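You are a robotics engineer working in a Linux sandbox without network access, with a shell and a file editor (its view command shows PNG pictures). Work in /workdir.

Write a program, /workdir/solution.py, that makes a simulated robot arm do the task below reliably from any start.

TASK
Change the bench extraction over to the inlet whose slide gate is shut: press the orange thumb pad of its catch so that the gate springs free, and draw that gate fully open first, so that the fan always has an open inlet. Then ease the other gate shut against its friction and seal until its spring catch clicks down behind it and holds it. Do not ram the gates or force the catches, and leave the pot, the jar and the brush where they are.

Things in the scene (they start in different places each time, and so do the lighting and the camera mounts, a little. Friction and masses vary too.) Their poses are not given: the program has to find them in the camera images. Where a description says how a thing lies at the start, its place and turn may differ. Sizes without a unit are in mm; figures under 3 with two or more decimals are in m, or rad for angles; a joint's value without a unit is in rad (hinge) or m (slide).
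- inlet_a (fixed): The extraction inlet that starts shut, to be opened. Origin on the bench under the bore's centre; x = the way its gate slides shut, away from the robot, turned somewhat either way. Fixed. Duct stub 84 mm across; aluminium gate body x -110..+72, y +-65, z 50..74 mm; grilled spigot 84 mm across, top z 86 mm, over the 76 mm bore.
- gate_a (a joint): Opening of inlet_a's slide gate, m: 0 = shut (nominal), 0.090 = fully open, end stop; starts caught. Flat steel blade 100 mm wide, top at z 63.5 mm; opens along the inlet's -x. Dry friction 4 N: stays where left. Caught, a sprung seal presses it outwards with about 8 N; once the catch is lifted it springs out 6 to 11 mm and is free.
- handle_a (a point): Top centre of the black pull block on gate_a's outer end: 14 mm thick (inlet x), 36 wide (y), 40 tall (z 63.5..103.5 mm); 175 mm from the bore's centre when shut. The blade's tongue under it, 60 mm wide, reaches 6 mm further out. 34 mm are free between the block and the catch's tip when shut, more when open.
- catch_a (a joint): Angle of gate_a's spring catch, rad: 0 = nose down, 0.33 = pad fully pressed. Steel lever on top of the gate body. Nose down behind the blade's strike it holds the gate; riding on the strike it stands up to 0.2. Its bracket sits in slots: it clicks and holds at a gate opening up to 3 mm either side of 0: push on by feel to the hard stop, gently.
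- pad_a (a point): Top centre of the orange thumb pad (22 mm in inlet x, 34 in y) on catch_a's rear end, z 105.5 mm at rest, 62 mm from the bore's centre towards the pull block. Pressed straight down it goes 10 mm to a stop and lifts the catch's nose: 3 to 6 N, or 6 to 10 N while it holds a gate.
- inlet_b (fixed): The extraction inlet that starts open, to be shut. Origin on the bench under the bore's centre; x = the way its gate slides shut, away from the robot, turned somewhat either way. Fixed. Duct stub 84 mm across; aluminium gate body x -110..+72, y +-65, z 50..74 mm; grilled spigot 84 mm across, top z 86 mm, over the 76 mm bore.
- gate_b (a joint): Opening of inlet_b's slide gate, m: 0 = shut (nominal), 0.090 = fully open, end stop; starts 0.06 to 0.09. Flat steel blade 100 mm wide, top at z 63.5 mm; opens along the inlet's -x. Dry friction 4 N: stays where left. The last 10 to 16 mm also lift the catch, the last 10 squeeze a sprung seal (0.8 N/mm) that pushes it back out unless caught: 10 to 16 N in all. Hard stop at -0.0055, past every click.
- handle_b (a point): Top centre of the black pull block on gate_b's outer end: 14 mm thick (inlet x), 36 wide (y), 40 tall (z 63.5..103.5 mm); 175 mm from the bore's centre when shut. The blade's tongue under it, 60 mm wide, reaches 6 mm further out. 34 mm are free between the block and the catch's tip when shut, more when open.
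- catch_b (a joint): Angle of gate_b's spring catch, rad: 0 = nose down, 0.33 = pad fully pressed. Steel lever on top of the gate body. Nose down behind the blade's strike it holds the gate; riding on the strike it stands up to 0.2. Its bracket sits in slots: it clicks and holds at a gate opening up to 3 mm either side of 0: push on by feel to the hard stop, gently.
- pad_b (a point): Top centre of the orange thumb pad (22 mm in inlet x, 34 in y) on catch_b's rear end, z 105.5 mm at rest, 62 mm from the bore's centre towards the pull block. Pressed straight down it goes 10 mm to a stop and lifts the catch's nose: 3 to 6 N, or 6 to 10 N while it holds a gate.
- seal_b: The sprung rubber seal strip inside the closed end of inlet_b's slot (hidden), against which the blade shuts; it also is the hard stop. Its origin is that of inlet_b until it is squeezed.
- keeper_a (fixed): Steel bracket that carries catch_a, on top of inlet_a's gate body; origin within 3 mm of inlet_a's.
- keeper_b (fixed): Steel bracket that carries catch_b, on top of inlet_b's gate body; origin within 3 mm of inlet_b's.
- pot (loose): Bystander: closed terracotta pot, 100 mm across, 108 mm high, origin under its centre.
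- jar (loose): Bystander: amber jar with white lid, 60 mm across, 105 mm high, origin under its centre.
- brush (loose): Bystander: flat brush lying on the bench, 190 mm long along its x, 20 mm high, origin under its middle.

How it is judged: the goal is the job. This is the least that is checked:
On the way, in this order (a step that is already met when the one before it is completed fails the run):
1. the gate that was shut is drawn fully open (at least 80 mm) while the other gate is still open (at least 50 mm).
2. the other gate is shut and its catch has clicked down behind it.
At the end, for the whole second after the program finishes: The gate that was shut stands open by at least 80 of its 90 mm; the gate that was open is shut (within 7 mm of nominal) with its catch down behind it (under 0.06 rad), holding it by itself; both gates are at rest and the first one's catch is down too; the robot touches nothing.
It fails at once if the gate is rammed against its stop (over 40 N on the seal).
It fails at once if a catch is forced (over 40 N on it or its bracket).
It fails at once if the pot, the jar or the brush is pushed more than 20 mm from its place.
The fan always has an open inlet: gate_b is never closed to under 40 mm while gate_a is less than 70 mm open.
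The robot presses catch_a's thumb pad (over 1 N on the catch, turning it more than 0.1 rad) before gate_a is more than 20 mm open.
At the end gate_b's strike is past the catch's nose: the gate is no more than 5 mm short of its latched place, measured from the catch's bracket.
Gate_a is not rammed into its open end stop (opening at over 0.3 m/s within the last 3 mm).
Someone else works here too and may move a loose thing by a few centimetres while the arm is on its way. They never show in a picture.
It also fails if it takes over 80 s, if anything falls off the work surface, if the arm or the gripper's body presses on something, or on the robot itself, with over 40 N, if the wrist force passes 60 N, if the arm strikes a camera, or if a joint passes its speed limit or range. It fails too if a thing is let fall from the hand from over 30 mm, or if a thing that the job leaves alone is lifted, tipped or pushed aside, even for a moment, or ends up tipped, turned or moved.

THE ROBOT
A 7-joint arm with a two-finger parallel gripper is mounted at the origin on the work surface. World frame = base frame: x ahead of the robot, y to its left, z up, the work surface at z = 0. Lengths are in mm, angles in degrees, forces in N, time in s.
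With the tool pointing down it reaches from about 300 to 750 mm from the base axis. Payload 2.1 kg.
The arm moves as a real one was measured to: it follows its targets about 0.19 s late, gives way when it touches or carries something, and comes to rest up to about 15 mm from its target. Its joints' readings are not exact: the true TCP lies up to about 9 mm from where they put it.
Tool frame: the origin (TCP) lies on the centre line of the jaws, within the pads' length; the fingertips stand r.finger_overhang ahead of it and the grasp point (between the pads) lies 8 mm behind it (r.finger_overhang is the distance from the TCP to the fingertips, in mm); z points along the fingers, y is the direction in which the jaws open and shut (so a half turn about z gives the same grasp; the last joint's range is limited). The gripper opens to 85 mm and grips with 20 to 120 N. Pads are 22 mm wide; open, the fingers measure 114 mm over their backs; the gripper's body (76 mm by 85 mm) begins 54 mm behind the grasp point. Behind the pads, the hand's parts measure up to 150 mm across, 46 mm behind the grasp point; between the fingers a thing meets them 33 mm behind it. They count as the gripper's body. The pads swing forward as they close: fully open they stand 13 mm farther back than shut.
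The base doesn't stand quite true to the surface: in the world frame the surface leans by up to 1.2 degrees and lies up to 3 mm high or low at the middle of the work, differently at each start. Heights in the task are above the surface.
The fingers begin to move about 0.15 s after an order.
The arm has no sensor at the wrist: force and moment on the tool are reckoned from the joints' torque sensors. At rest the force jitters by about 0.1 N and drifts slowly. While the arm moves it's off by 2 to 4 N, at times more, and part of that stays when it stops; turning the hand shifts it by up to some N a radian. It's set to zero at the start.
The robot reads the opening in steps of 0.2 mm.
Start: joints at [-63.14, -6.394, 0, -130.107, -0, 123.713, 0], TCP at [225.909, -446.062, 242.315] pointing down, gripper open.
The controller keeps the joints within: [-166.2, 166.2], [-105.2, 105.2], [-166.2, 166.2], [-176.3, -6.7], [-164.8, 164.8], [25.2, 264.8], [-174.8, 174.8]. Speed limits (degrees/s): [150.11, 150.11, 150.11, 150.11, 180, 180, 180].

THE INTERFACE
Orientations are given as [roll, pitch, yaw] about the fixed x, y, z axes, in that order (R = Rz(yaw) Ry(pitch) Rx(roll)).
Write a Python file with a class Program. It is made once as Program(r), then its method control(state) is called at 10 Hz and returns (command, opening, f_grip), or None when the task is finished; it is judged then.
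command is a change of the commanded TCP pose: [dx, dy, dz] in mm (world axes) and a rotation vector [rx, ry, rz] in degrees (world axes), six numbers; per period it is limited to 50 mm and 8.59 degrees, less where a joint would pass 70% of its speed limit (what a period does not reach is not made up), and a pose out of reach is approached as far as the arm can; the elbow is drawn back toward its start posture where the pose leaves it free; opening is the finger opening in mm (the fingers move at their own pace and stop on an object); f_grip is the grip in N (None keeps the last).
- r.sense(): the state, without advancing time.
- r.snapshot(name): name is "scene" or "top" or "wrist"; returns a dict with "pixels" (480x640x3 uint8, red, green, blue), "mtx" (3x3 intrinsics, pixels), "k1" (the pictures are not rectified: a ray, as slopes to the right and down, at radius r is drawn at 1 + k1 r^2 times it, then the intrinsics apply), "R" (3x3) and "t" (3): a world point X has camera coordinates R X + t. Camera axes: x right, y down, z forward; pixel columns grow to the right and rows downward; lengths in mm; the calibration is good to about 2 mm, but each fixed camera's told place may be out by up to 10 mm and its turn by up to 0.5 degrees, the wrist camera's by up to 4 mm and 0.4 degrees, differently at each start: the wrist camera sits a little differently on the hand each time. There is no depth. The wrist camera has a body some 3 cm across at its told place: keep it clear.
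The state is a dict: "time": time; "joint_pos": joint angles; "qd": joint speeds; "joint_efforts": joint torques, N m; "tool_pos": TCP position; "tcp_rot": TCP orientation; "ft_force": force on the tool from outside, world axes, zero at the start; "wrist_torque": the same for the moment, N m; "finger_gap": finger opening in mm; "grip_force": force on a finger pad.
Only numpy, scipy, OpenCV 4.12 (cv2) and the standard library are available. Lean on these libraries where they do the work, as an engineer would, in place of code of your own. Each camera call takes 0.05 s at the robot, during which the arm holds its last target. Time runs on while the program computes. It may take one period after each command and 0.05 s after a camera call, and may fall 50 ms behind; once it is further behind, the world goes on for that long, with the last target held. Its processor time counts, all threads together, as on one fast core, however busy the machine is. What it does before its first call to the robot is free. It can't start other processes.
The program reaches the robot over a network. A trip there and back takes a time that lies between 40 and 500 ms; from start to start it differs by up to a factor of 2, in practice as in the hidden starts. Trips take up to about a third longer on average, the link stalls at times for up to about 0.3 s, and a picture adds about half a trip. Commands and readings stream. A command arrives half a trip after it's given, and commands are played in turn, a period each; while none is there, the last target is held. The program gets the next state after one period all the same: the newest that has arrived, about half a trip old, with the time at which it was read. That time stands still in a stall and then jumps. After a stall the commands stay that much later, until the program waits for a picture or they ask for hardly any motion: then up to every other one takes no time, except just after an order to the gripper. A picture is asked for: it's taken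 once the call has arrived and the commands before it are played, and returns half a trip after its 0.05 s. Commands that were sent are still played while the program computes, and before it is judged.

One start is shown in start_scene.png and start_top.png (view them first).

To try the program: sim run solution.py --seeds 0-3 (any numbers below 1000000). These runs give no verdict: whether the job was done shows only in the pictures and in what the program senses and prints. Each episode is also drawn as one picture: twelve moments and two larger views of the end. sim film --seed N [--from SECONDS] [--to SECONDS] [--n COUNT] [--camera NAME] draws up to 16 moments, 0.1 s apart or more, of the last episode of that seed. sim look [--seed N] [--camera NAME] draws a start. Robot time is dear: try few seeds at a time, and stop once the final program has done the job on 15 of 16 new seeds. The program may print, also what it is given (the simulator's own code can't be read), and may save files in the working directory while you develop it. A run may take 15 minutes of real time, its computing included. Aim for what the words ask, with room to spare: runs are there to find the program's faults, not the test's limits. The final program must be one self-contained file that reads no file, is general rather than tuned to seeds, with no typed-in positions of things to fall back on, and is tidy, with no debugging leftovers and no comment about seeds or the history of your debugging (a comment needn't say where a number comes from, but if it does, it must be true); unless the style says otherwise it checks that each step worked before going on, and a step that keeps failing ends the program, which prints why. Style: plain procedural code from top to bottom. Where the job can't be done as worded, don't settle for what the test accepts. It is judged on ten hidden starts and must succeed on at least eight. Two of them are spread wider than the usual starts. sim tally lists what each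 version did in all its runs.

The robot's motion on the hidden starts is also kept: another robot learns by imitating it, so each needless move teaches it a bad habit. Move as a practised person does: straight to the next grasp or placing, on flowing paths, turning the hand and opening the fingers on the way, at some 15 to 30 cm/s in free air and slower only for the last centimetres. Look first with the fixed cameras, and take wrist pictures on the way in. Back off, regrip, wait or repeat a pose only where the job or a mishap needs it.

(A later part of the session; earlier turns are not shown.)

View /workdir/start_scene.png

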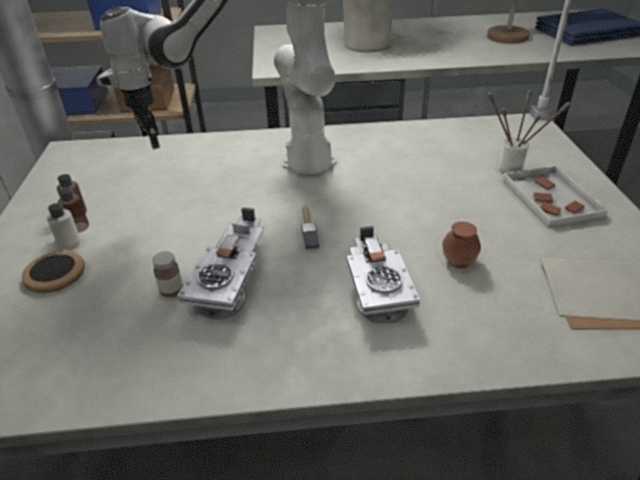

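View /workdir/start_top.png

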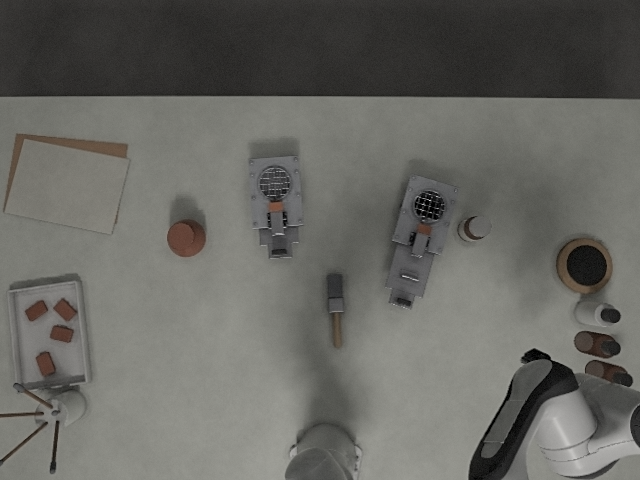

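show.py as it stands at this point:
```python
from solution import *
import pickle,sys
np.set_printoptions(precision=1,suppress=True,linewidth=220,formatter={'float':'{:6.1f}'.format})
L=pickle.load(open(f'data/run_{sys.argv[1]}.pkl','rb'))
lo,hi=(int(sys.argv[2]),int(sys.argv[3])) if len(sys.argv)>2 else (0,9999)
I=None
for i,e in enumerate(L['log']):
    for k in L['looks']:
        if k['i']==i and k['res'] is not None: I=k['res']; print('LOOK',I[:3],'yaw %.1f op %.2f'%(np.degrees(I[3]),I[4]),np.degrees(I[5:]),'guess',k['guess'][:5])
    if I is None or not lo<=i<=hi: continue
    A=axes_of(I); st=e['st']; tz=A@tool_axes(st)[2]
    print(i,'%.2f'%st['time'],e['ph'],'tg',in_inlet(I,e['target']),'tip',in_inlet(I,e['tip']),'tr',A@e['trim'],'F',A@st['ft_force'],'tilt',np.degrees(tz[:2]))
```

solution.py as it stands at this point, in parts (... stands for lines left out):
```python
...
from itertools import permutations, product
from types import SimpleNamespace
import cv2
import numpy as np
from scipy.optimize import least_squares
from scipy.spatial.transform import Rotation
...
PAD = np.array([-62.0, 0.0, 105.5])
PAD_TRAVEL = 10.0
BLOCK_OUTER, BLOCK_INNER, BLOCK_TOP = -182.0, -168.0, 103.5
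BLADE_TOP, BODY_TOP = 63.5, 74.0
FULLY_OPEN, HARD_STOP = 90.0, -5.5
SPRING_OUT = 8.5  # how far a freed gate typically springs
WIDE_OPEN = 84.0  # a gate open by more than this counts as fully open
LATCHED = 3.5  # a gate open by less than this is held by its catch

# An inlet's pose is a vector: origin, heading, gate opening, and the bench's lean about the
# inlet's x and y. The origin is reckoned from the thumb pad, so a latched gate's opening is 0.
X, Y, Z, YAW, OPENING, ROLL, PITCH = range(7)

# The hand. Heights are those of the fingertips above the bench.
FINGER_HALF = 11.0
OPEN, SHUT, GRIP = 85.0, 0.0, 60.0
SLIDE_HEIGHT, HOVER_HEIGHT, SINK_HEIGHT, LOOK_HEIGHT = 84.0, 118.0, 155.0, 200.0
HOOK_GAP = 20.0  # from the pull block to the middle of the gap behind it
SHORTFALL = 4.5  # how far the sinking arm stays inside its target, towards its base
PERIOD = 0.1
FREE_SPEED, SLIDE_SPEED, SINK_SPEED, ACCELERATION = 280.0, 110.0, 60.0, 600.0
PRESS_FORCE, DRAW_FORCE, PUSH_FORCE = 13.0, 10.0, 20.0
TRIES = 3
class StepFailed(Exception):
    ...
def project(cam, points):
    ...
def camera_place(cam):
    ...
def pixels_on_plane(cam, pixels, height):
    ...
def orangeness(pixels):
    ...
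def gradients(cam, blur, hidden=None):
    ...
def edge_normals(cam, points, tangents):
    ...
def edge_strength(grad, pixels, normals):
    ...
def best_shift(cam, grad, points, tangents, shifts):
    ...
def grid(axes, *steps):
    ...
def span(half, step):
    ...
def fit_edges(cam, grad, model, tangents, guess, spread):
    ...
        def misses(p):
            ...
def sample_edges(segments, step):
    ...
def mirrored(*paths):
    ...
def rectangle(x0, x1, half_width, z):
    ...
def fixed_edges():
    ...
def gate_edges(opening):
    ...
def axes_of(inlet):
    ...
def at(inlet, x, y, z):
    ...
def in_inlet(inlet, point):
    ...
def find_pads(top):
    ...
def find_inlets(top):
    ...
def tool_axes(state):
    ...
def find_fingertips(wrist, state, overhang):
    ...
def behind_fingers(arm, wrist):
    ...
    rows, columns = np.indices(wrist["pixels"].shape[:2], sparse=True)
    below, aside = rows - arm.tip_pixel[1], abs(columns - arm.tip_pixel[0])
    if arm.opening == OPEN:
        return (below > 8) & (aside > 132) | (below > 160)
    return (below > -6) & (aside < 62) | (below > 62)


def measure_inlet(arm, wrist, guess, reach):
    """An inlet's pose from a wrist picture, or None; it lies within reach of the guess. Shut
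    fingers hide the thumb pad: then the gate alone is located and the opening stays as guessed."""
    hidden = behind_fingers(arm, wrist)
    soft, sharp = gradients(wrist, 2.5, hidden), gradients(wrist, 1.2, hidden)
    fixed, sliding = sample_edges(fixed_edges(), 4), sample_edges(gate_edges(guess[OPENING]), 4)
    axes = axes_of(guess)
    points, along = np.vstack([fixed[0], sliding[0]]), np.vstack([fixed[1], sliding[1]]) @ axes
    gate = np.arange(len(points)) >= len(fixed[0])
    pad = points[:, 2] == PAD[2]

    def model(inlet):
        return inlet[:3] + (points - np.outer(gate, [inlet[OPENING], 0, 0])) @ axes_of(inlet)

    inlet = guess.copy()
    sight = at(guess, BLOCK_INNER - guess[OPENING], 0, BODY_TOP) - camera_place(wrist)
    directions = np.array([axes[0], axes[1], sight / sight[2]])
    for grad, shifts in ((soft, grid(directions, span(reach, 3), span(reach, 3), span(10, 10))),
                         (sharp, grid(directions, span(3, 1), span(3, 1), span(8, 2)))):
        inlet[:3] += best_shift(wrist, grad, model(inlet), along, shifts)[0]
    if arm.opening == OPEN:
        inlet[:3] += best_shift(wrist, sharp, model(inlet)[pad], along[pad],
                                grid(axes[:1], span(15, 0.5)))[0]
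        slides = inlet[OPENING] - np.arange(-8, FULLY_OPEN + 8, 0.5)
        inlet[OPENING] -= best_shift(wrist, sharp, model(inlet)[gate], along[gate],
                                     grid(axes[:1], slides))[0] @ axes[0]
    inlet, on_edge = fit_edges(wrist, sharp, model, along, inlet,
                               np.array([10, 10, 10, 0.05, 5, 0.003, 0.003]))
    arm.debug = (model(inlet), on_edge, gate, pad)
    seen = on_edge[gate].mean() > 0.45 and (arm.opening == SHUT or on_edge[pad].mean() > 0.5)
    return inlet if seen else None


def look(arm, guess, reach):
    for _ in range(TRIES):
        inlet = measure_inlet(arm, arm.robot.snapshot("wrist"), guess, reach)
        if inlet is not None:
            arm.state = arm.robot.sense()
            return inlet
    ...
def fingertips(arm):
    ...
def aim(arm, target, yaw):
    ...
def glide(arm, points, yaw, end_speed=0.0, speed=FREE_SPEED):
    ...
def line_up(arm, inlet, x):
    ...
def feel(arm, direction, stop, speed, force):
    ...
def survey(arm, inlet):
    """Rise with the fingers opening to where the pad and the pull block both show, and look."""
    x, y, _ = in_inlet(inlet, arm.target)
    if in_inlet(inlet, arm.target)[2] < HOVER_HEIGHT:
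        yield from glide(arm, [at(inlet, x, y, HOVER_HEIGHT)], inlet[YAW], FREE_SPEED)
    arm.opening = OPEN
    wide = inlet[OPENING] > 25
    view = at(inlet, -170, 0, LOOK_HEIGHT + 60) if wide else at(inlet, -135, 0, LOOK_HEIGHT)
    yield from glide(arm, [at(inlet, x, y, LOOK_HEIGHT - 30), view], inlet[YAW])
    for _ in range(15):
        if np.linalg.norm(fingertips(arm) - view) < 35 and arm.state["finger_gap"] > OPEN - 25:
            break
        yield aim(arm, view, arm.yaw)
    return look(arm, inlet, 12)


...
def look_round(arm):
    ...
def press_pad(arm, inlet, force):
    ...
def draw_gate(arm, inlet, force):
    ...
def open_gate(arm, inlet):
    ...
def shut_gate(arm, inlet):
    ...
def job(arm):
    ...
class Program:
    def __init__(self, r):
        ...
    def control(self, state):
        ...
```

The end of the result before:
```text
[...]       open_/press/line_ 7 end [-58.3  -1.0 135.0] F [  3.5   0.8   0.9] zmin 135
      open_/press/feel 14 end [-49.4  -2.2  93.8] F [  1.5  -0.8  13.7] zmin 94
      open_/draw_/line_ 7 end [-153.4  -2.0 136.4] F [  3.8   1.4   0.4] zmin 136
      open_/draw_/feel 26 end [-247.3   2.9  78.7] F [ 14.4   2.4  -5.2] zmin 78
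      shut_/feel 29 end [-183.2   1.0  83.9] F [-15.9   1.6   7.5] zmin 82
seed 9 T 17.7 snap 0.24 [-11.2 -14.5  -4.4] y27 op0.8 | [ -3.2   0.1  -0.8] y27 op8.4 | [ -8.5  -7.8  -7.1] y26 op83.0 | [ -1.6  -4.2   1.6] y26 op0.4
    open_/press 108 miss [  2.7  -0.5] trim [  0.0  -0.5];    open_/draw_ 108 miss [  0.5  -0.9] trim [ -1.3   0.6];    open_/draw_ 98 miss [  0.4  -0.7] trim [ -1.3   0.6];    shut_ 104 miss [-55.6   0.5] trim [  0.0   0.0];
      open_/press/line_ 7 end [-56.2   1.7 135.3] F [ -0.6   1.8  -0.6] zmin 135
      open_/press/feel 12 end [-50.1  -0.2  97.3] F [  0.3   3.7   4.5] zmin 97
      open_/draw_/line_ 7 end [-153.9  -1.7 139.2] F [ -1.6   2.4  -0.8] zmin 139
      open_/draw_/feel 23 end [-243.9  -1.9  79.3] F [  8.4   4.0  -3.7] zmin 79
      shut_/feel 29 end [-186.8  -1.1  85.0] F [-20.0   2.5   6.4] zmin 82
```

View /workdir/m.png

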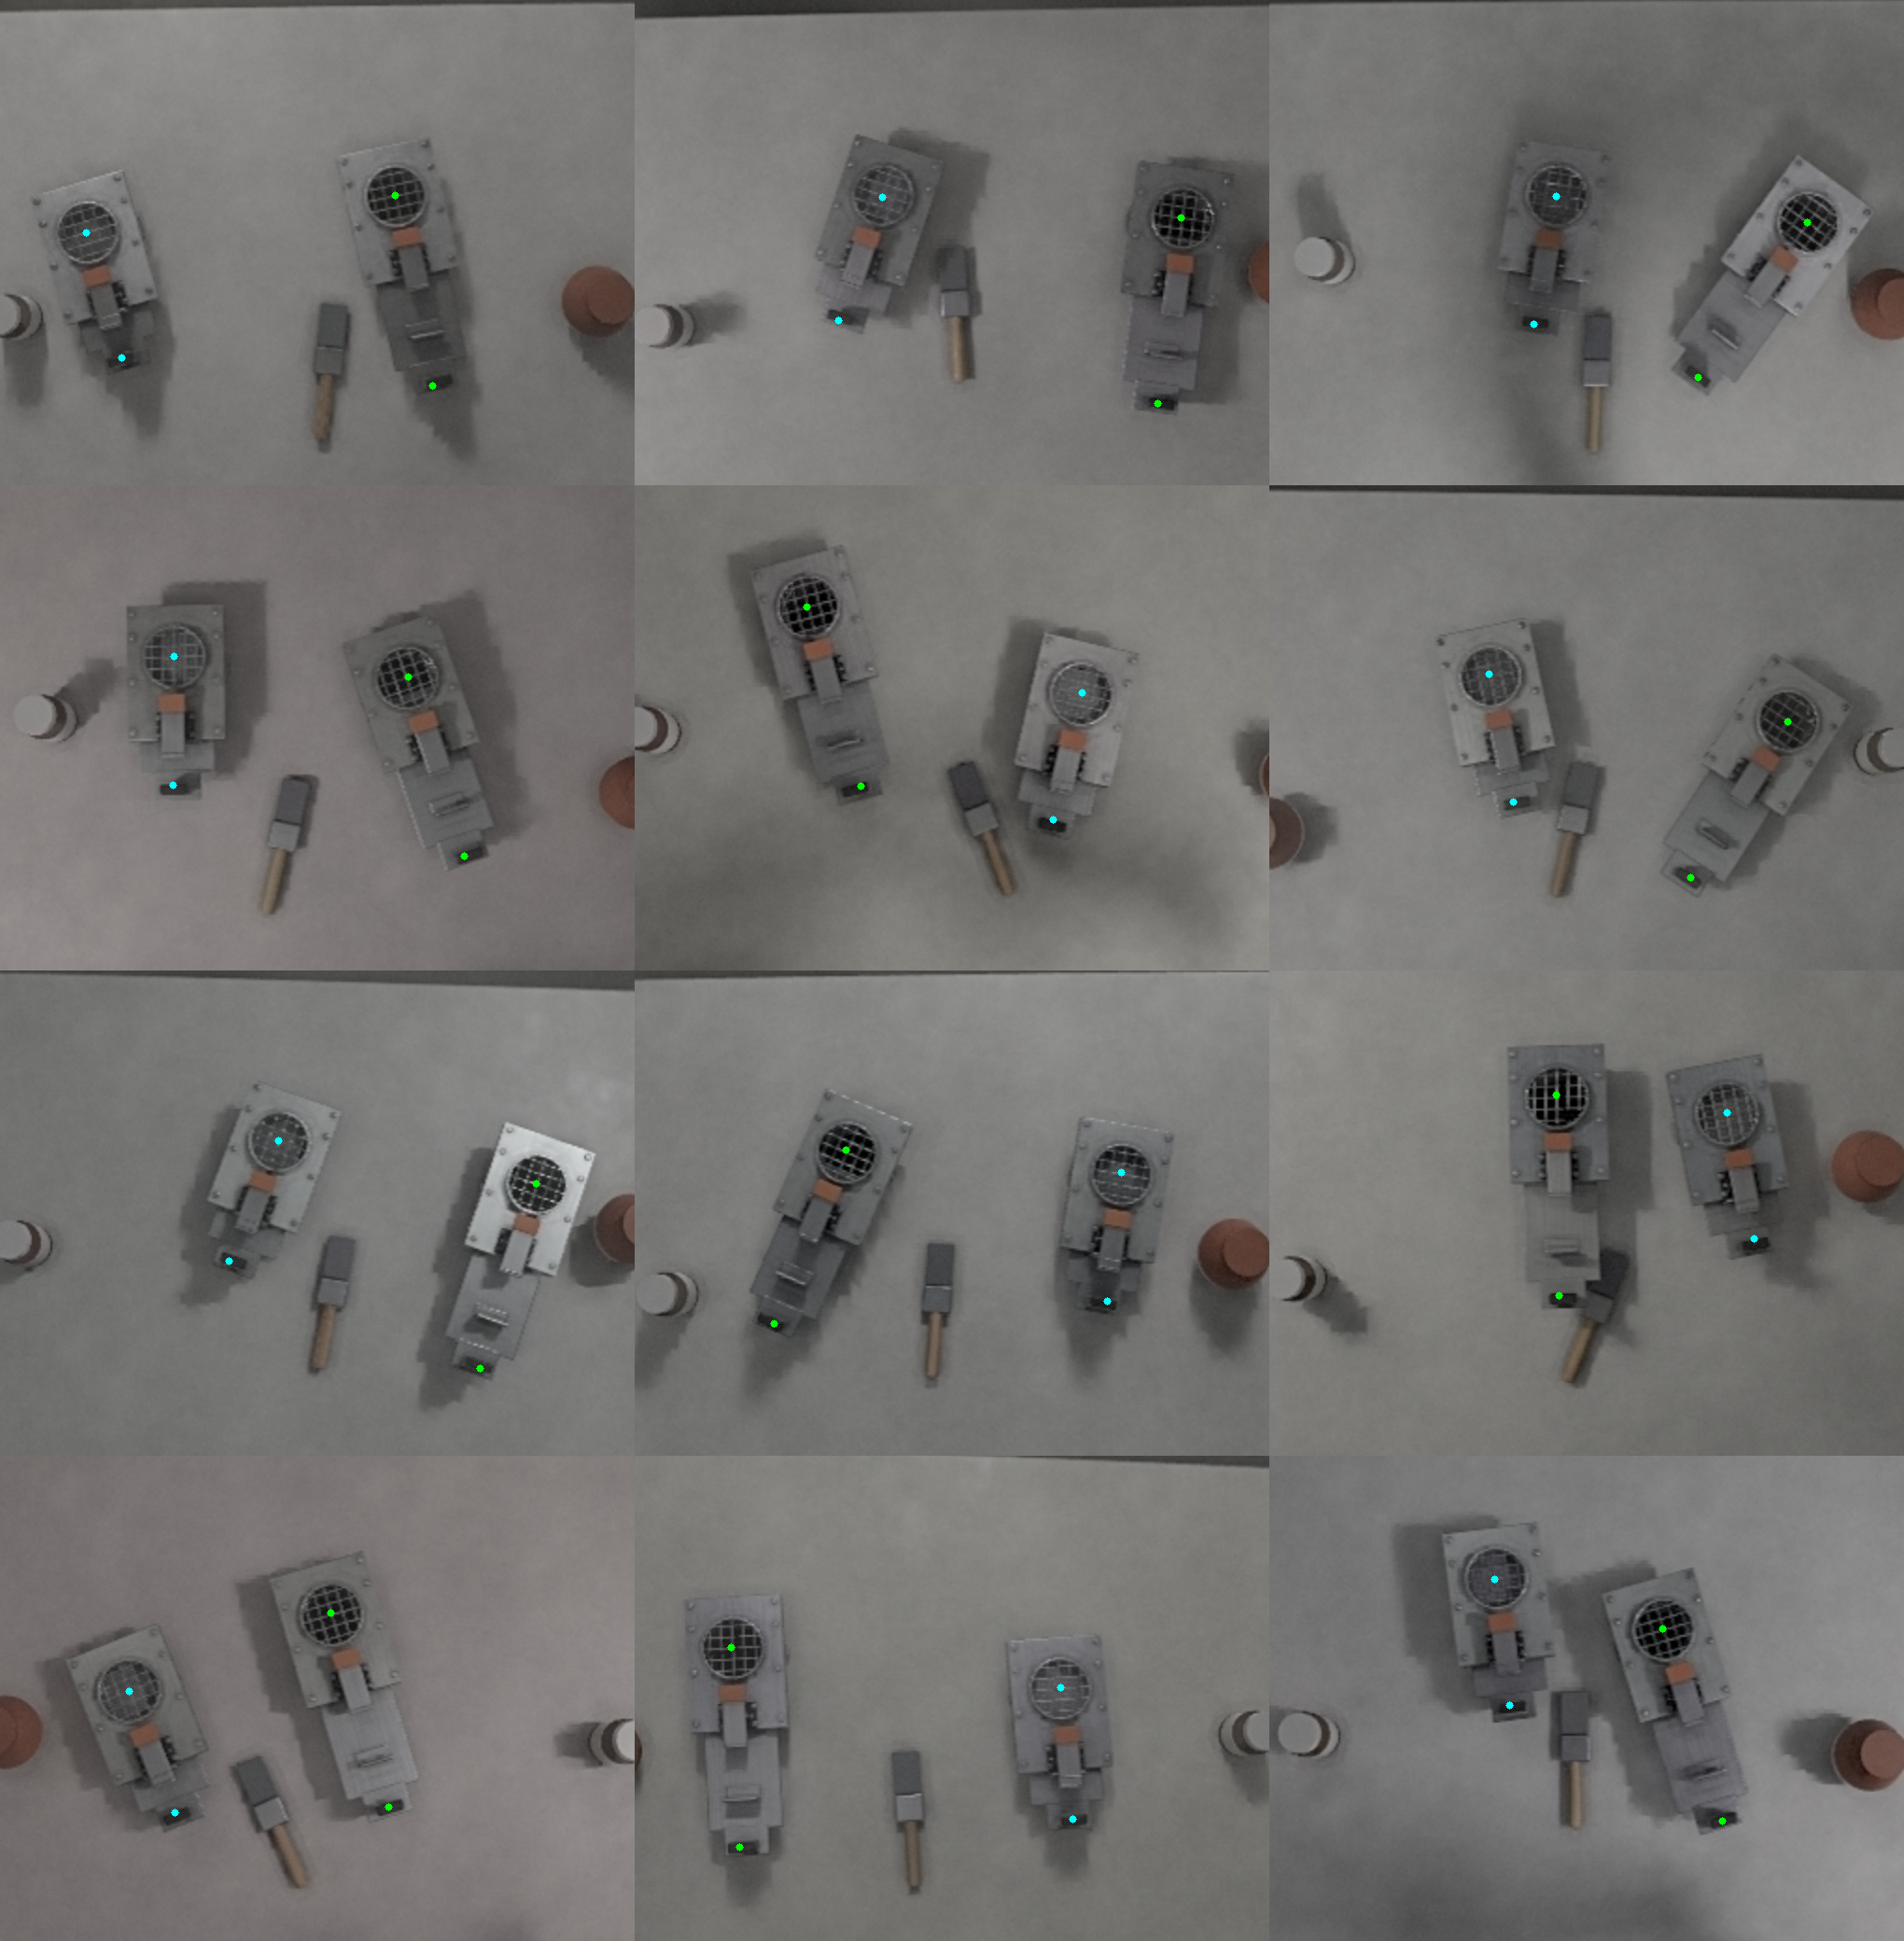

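```bash
cd /workdir; cat > tw.py <<'E'
from solution import *
import pickle,sys,time
np.set_printoptions(precision=2,suppress=True,linewidth=200)
rng=np.random.default_rng(0); ims=[]; N=int(sys.argv[1]); tot=np.zeros((4,3),int)
for s in sys.argv[2:]:
    L=pickle.load(open(f'data/run_{s}.pkl','rb')); line=''
    for j,k in enumerate(L['looks'][:4]):
        arm=SimpleNamespace(opening=k['opening'],tip_pixel=k['tip_pixel'])
        r=measure_inlet(arm,k['cam'],k['guess'],*k['a']); P,on,gate,pad=arm.debug
        if r is None: line+=' NONE |'; r=k['res']
        line+=' op %.1f g%.2f p%.2f |'%(r[4],on[gate].mean(),on[pad].mean())
        im=k['cam']['pixels'][...,::-1].copy()
        for u,o in zip(project(k['cam'],P),on): cv2.circle(im,tuple(u.round().astype(int).tolist()),1,(0,255,0) if o else (0,0,255),-1)
        ims.append(im[:,60:540]); blk=lambda r: at(r,-175-r[4],0,103.5)
        for n in range(N):
            g=r.copy(); big=k['a'][0]>20
            if big:
                g[5:]=0; g[3]+=np.radians(rng.uniform(-4,4)); g[4]=k['guess'][4]; g[:3]+=blk(r)-blk(g)+rng.uniform(-1,1,3)*[35,35,15]
            else:
                g[:3]+=rng.uniform(-1,1,3)*[7,7,6]; g[4]=k['guess'][4]
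            q=measure_inlet(arm,k['cam'],g,*k['a'])
            if q is None: tot[j,1]+=1
            elif abs(blk(q)-blk(r))[:2].max()>2 or abs(blk(q)-blk(r))[2]>5 or abs(q[3]-r[3])>.025 or (k['opening'] and abs(q[4]-r[4])>1.2): tot[j,2]+=1; print('  bad',s,j,blk(q)-blk(r),np.degrees(q[3]-r[3]).round(1),(q[4]-r[4]).round(1),arm.debug[1][gate].mean().round(2))
            else: tot[j,0]+=1
    print(s,line)
print('ok/none/bad',tot)
ims=ims[-16:]
cv2.imwrite('m.png',np.vstack([np.hstack(ims[i:i+4]) for i in range(0,len(ims),4)]))
E
python3 tw.py 15 2 3 4 5 6 7 8 9
```

View /workdir/m.png

```text
2  op 1.2 g0.97 p0.96 | op 7.7 g0.95 p0.00 | op 79.9 g0.78 p0.00 | op 0.5 g0.94 p0.92 |
  bad 3 0 [-0.05  4.4  -2.9 ] -2.3 1.5 0.46
  bad 3 0 [ 0.4  -2.77 -6.04] 0.9 2.8 0.56
  bad 3 0 [-0.06  3.83 -2.67] -2.0 1.5 0.46
  bad 3 0 [-0.03  3.79 -2.67] -2.0 1.5 0.46
  bad 3 1 [ 0.99 -0.94 -8.04] -0.8 0.6 0.73
3  op 0.5 g0.88 p1.00 | op 9.0 g0.95 p0.00 | op 91.5 g0.67 p0.00 | op 0.7 g0.93 p0.92 |
  bad 4 0 [-0.32 -2.94 -0.61] 1.2 0.5 0.48
  bad 4 0 [-0.71 -0.58  5.23] 0.9 -2.4 0.85
  bad 4 0 [-0.76 -0.62  5.71] 1.0 -2.7 0.84
4  op 0.4 g1.00 p0.96 | op 8.4 g0.96 p0.00 | op 66.9 g0.69 p0.00 | op -0.0 g0.95 p0.96 |
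  bad 5 0 [ 0.47 -0.1  -4.61] 0.7 2.5 0.99
  bad 5 0 [ 0.35 -0.11 -3.42] 0.4 1.8 1.0
  bad 5 0 [ 0.29 -0.04 -2.98] 1.5 1.3 0.95
  bad 5 0 [ 0.26 -0.03 -2.76] 0.3 1.5 1.0
5  op 0.6 g0.93 p1.00 | op 8.3 g0.96 p0.00 | op 84.0 g0.72 p0.00 | op 0.7 g0.97 p0.96 |
  bad 6 0 [-0.04  2.06 -2.4 ] -1.1 1.5 0.51
  bad 6 2 [-2.11  0.46  7.81] 1.4 -0.3 0.67
  bad 6 2 [-2.09  0.4   7.64] 1.5 -0.2 0.65
  bad 6 2 [-1.8   0.45  6.7 ] 1.1 -0.3 0.67
  bad 6 2 [-1.76  0.37  6.55] 1.1 -0.4 0.66
  bad 6 2 [-1.74  0.41  6.5 ] 1.1 -0.4 0.67
6  op -0.2 g1.00 p0.96 | op 8.4 g1.00 p0.00 | op 79.9 g0.82 p0.00 | op -0.3 g1.00 p0.96 |
  bad 7 0 [ 0.24  0.05 -5.25] -0.5 2.7 0.94
  bad 7 0 [ 0.17 -0.15 -4.55] -1.7 2.3 0.79
7  op 1.2 g0.91 p1.00 | op 7.4 g0.95 p0.00 | op 77.8 g0.72 p0.00 | op 1.1 g0.99 p0.96 |
  bad 8 0 [ 0.24  0.05 -2.69] -0.8 1.4 0.9
  bad 8 2 [ 1.55 -1.   -7.27] 0.7 0.2 0.69
8  op 1.0 g0.91 p0.88 | op 9.1 g0.93 p0.00 | op 68.9 g0.94 p0.00 | op 2.1 g0.88 p0.88 |
  bad 9 0 [ 0.89 -1.75  4.76] 1.5 -2.9 0.65
  bad 9 0 [ 0.3  -0.83  3.09] 0.8 -1.7 0.74
9  op 0.8 g0.90 p1.00 | op 8.4 g0.89 p0.00 | op 83.0 g0.71 p0.00 | op 0.4 g0.89 p1.00 |
ok/none/bad [[ 96   7  17]
 [119   0   1]
 [114   0   6]
 [120   0   0]]
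```

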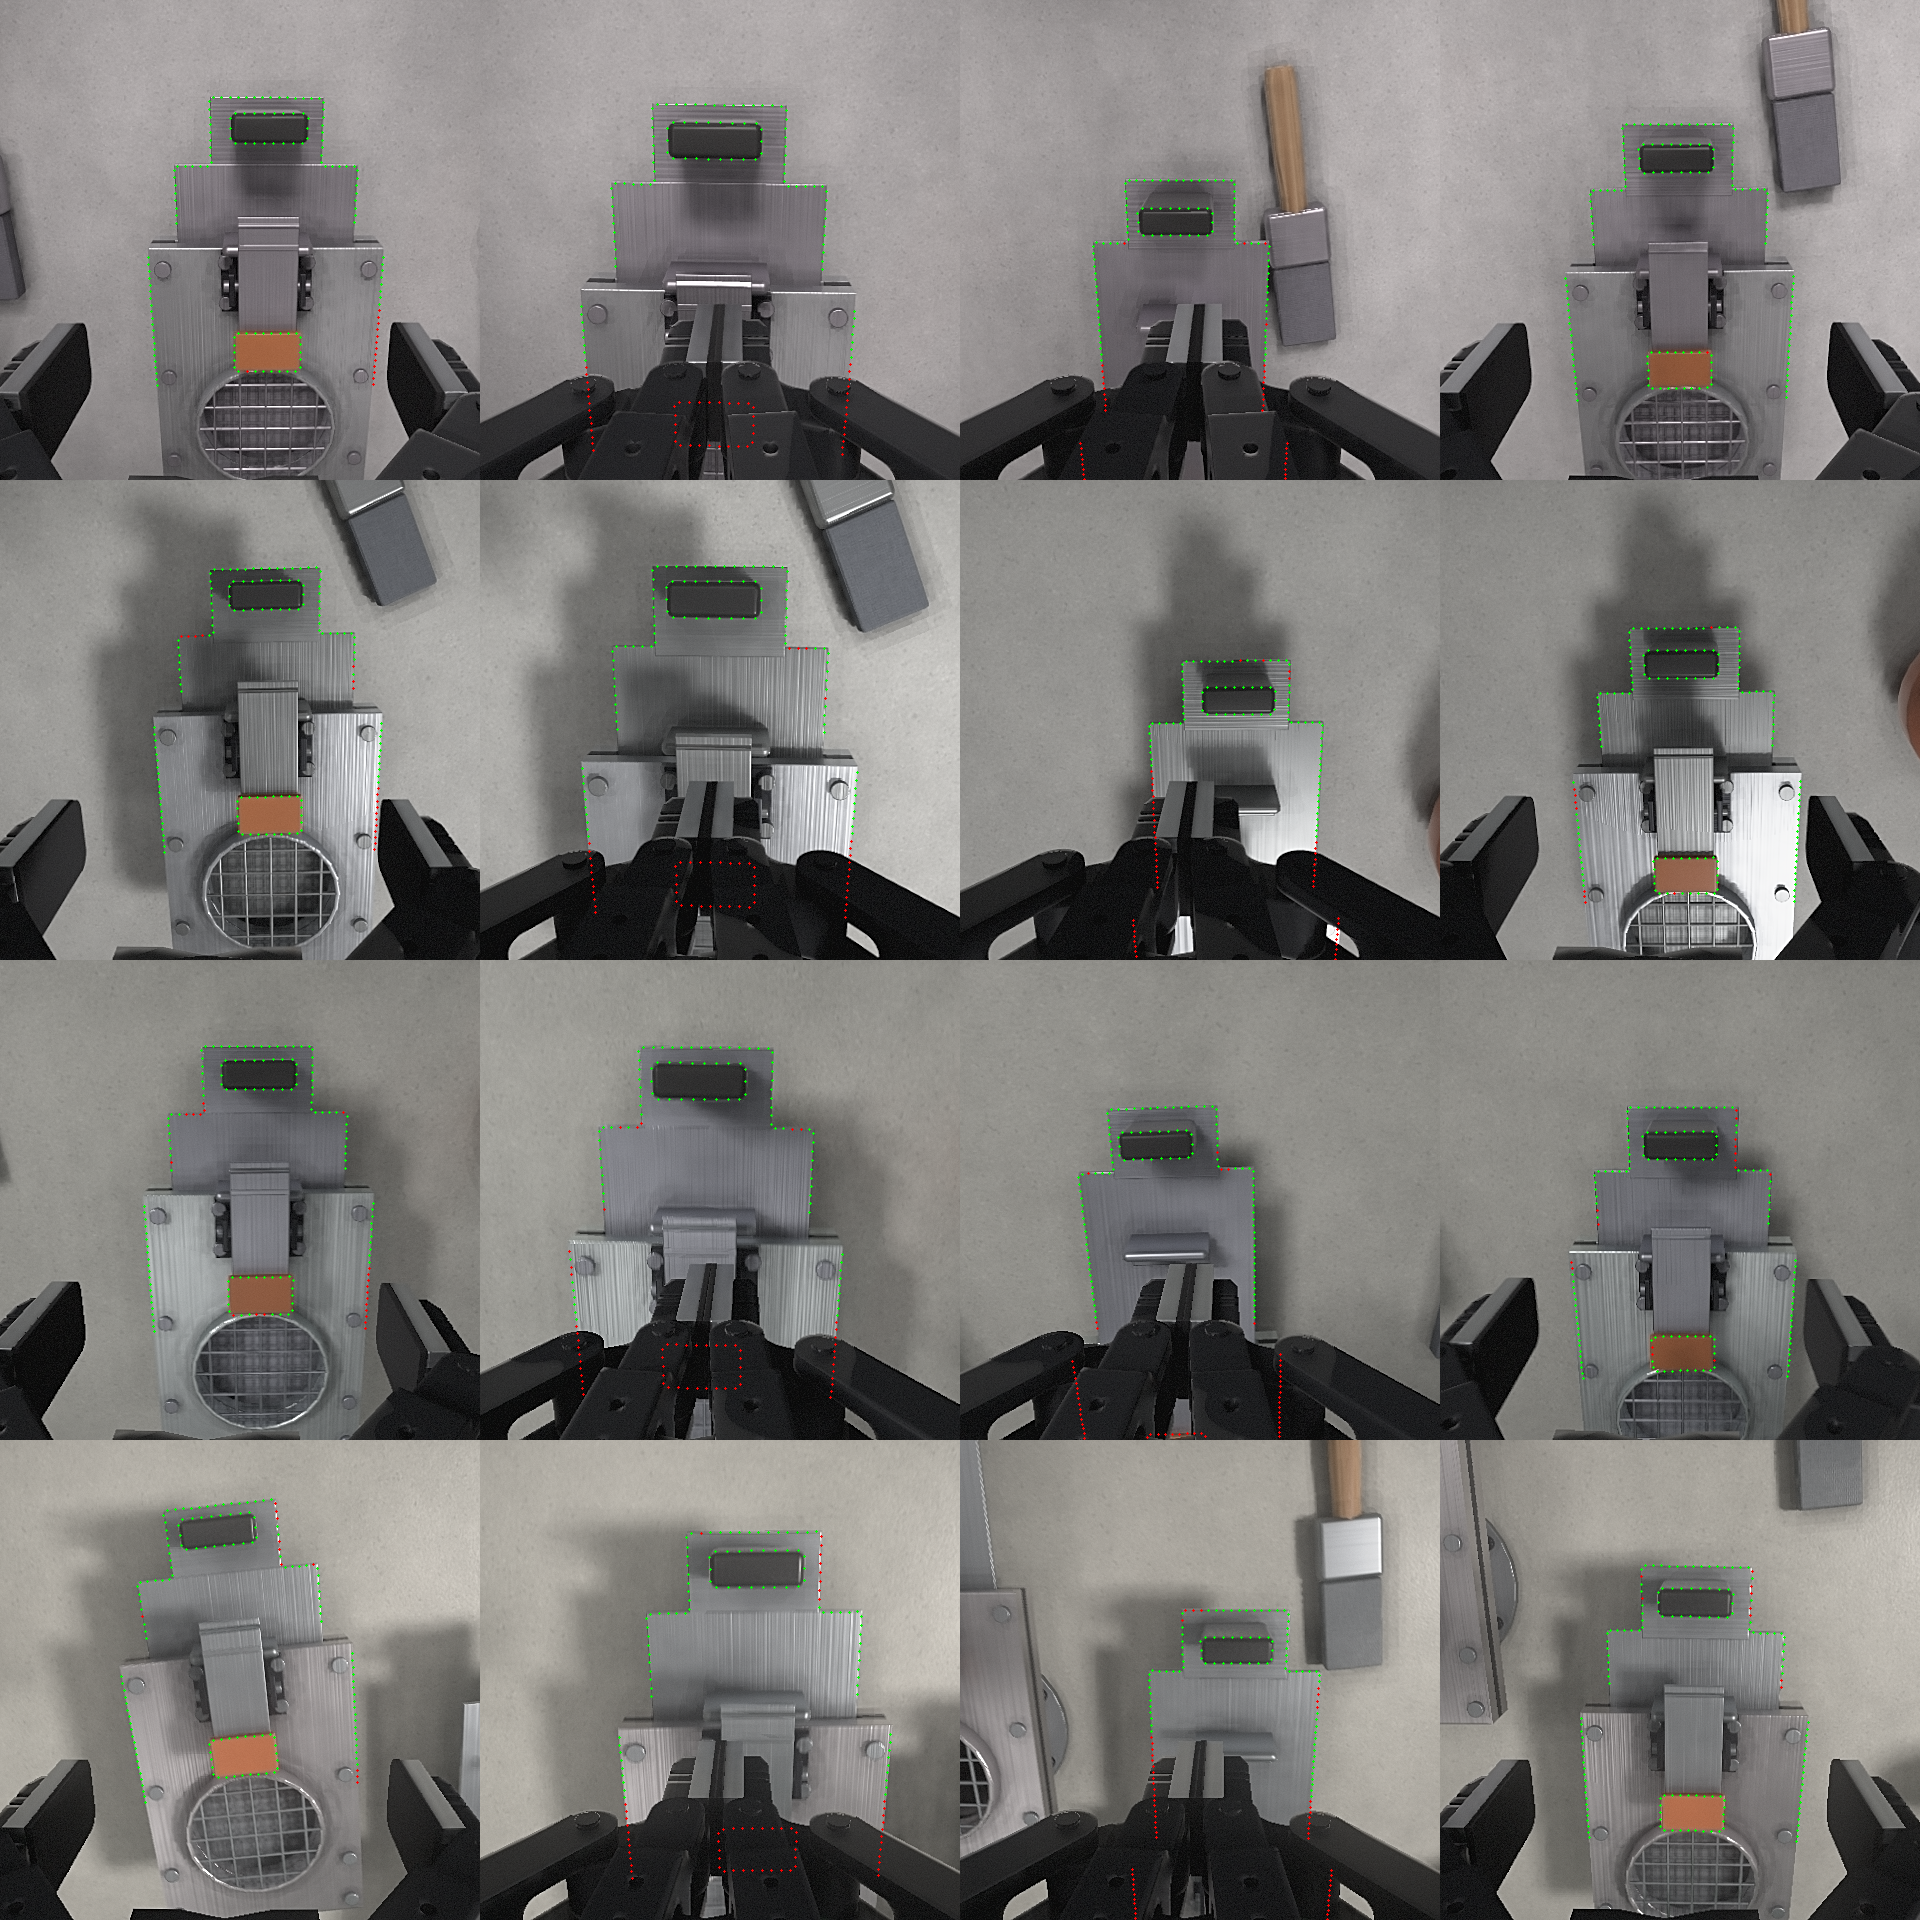

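```bash
cd /workdir; python3 - <<'E'
s=open('solution.py').read()
def rep(a,b):
    global s
    assert s.count(a)>=1,a
    s=s.replace(a,b)
def between(a,b,new):
    global s
    i=s.index(a); j=s.index(b,i); s=s[:i]+new+s[j:]
between("def measure_inlet(","def look(",'''def measure_inlet(arm, wrist, guess, doubt):
    """An inlet's pose from a wrist picture, or None; doubt is how far off the guess may be, in
    mm and degrees. Shut fingers hide the thumb pad: then the gate alone is located and the
    opening stays as guessed."""
    hidden = behind_fingers(arm, wrist)
    soft, sharp = gradients(wrist, 2.5, hidden), gradients(wrist, 1.2, hidden)
    fixed, sliding = sample_edges(fixed_edges(), 4), sample_edges(gate_edges(guess[OPENING]), 4)
    axes = axes_of(guess)
    points, along = np.vstack([fixed[0], sliding[0]]), np.vstack([fixed[1], sliding[1]]) @ axes
    gate = np.arange(len(points)) >= len(fixed[0])
    pad = points[:, 2] == PAD[2]

    def model(pose):
        return pose[:3] + (points - np.outer(gate, [pose[OPENING], 0, 0])) @ axes_of(pose)

    # Search widely for the place, then closely for the place and the heading.
    middle = (BLOCK_INNER - guess[OPENING] + 30, 0, BODY_TOP)
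    sight = at(guess, *middle) - camera_place(wrist)
    directions = np.array([axes[0], axes[1], sight / sight[2]])
    wide = grid(directions, span(doubt[0], 3), span(doubt[0], 3), span(10, 10))
    close = grid(directions, span(4, 1), span(4, 1), span(9, 3))
    place = at(guess, *middle) + best_shift(wrist, soft, model(guess), along, wide)[0]
    trials = []
    for turn in np.radians(span(doubt[1], 1)):
        inlet = guess.copy()
        inlet[YAW] += turn
        inlet[:3] += place - at(inlet, *middle)
        shift, score = best_shift(wrist, sharp, model(inlet), along, close)
        inlet[:3] += shift
        trials.append((score, inlet))
    inlet = max(trials, key=lambda trial: trial[0])[1]

    # Slide the pad and the gate along the inlet, each on its own, then fit everything.
    if arm.opening == OPEN:
        forward = axes_of(inlet)[:1]
        inlet[:3] += best_shift(wrist, sharp, model(inlet)[pad], along[pad],
                                grid(forward, span(15, 0.5)))[0]
        slides = grid(forward, inlet[OPENING] - np.arange(-8, FULLY_OPEN + 8, 0.5))
        inlet[OPENING] -= forward[0] @ best_shift(wrist, sharp, model(inlet)[gate], along[gate], slides)[0]
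    inlet, on_edge = fit_edges(wrist, sharp, model, along, inlet,
                               np.array([10, 10, 10, 0.05, 5, 0.003, 0.003]))
    arm.debug = (model(inlet), on_edge, gate, pad)
    seen = on_edge[gate].mean() > 0.45 and (arm.opening == SHUT or on_edge[pad].mean() > 0.5)
    return inlet if seen else None


''')
rep("guess, reach)","guess, doubt)")
rep(", 48)",", FROM_TOP)"); rep("inlet, 12)","inlet, FROM_WRIST)"); rep("seen, 12)","seen, FROM_WRIST)")
rep("TRIES = 3\n","TRIES = 3\n\n# How far off a pose may be (mm, degrees), by the camera that it came from.\nFROM_TOP, FROM_WRIST = (48, 4), (12, 1)\n")
rep("LATCHED = 3.5","LATCHED = 4.0")
open('solution.py','w').write(s)
t=open('tw.py').read().replace("line=''","line=''\n    for k in L['looks']:\n        if np.isscalar(k['a'][0]): k['a']=(FROM_TOP if k['a'][0]>20 else FROM_WRIST,)").replace("k['a'][0]>20\n","k['a'][0][0]>20\n")
open('tw.py','w').write(t)
E
time python3 tw.py 15 2 3 4 5 6 7 8 9
```

```text
2  op 1.1 g0.97 p0.96 | op 7.7 g0.95 p0.00 | op 80.0 g0.78 p0.00 | op 0.5 g0.94 p0.92 |
3  op 0.5 g0.88 p1.00 | op 8.9 g0.94 p0.00 | op 91.6 g0.67 p0.00 | op 0.7 g0.93 p0.92 |
4  op 0.4 g1.00 p1.00 | op 8.4 g0.96 p0.00 | op 67.0 g0.72 p0.00 | op -0.0 g0.95 p0.96 |
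5  op 0.6 g0.94 p1.00 | op 8.3 g0.96 p0.00 | op 83.9 g0.72 p0.00 | op 0.6 g0.96 p1.00 |
6  op -0.1 g1.00 p0.96 | op 8.4 g1.00 p0.00 | op 79.9 g0.82 p0.00 | op -0.3 g1.00 p0.96 |
7  op 1.2 g0.93 p1.00 | op 7.4 g0.95 p0.00 | op 77.7 g0.70 p0.00 | op 0.9 g0.99 p0.96 |
  bad 8 3 [-0.79  0.36  3.93] -0.7 -2.2 0.91
  bad 8 3 [-0.8   0.32  3.95] -0.6 -2.3 0.92
  bad 8 3 [-0.81  0.35  4.  ] -0.7 -2.3 0.91
8  op 1.0 g0.91 p0.92 | op 9.1 g0.93 p0.00 | op 68.9 g0.94 p0.00 | op 2.1 g0.86 p0.85 |
  bad 9 0 [-0.04  0.4   2.78] -0.2 -1.2 0.92
  bad 9 0 [-0.03  0.3   3.56] -0.0 -1.6 0.94
9  op 1.4 g0.93 p1.00 | op 8.3 g0.90 p0.00 | op 83.0 g0.71 p0.00 | op 0.4 g0.90 p1.00 |
ok/none/bad [[118   0   2]
 [120   0   0]
 [120   0   0]
 [117   0   3]]

real	0m38.254s
user	0m39.637s
sys	0m2.835s
```

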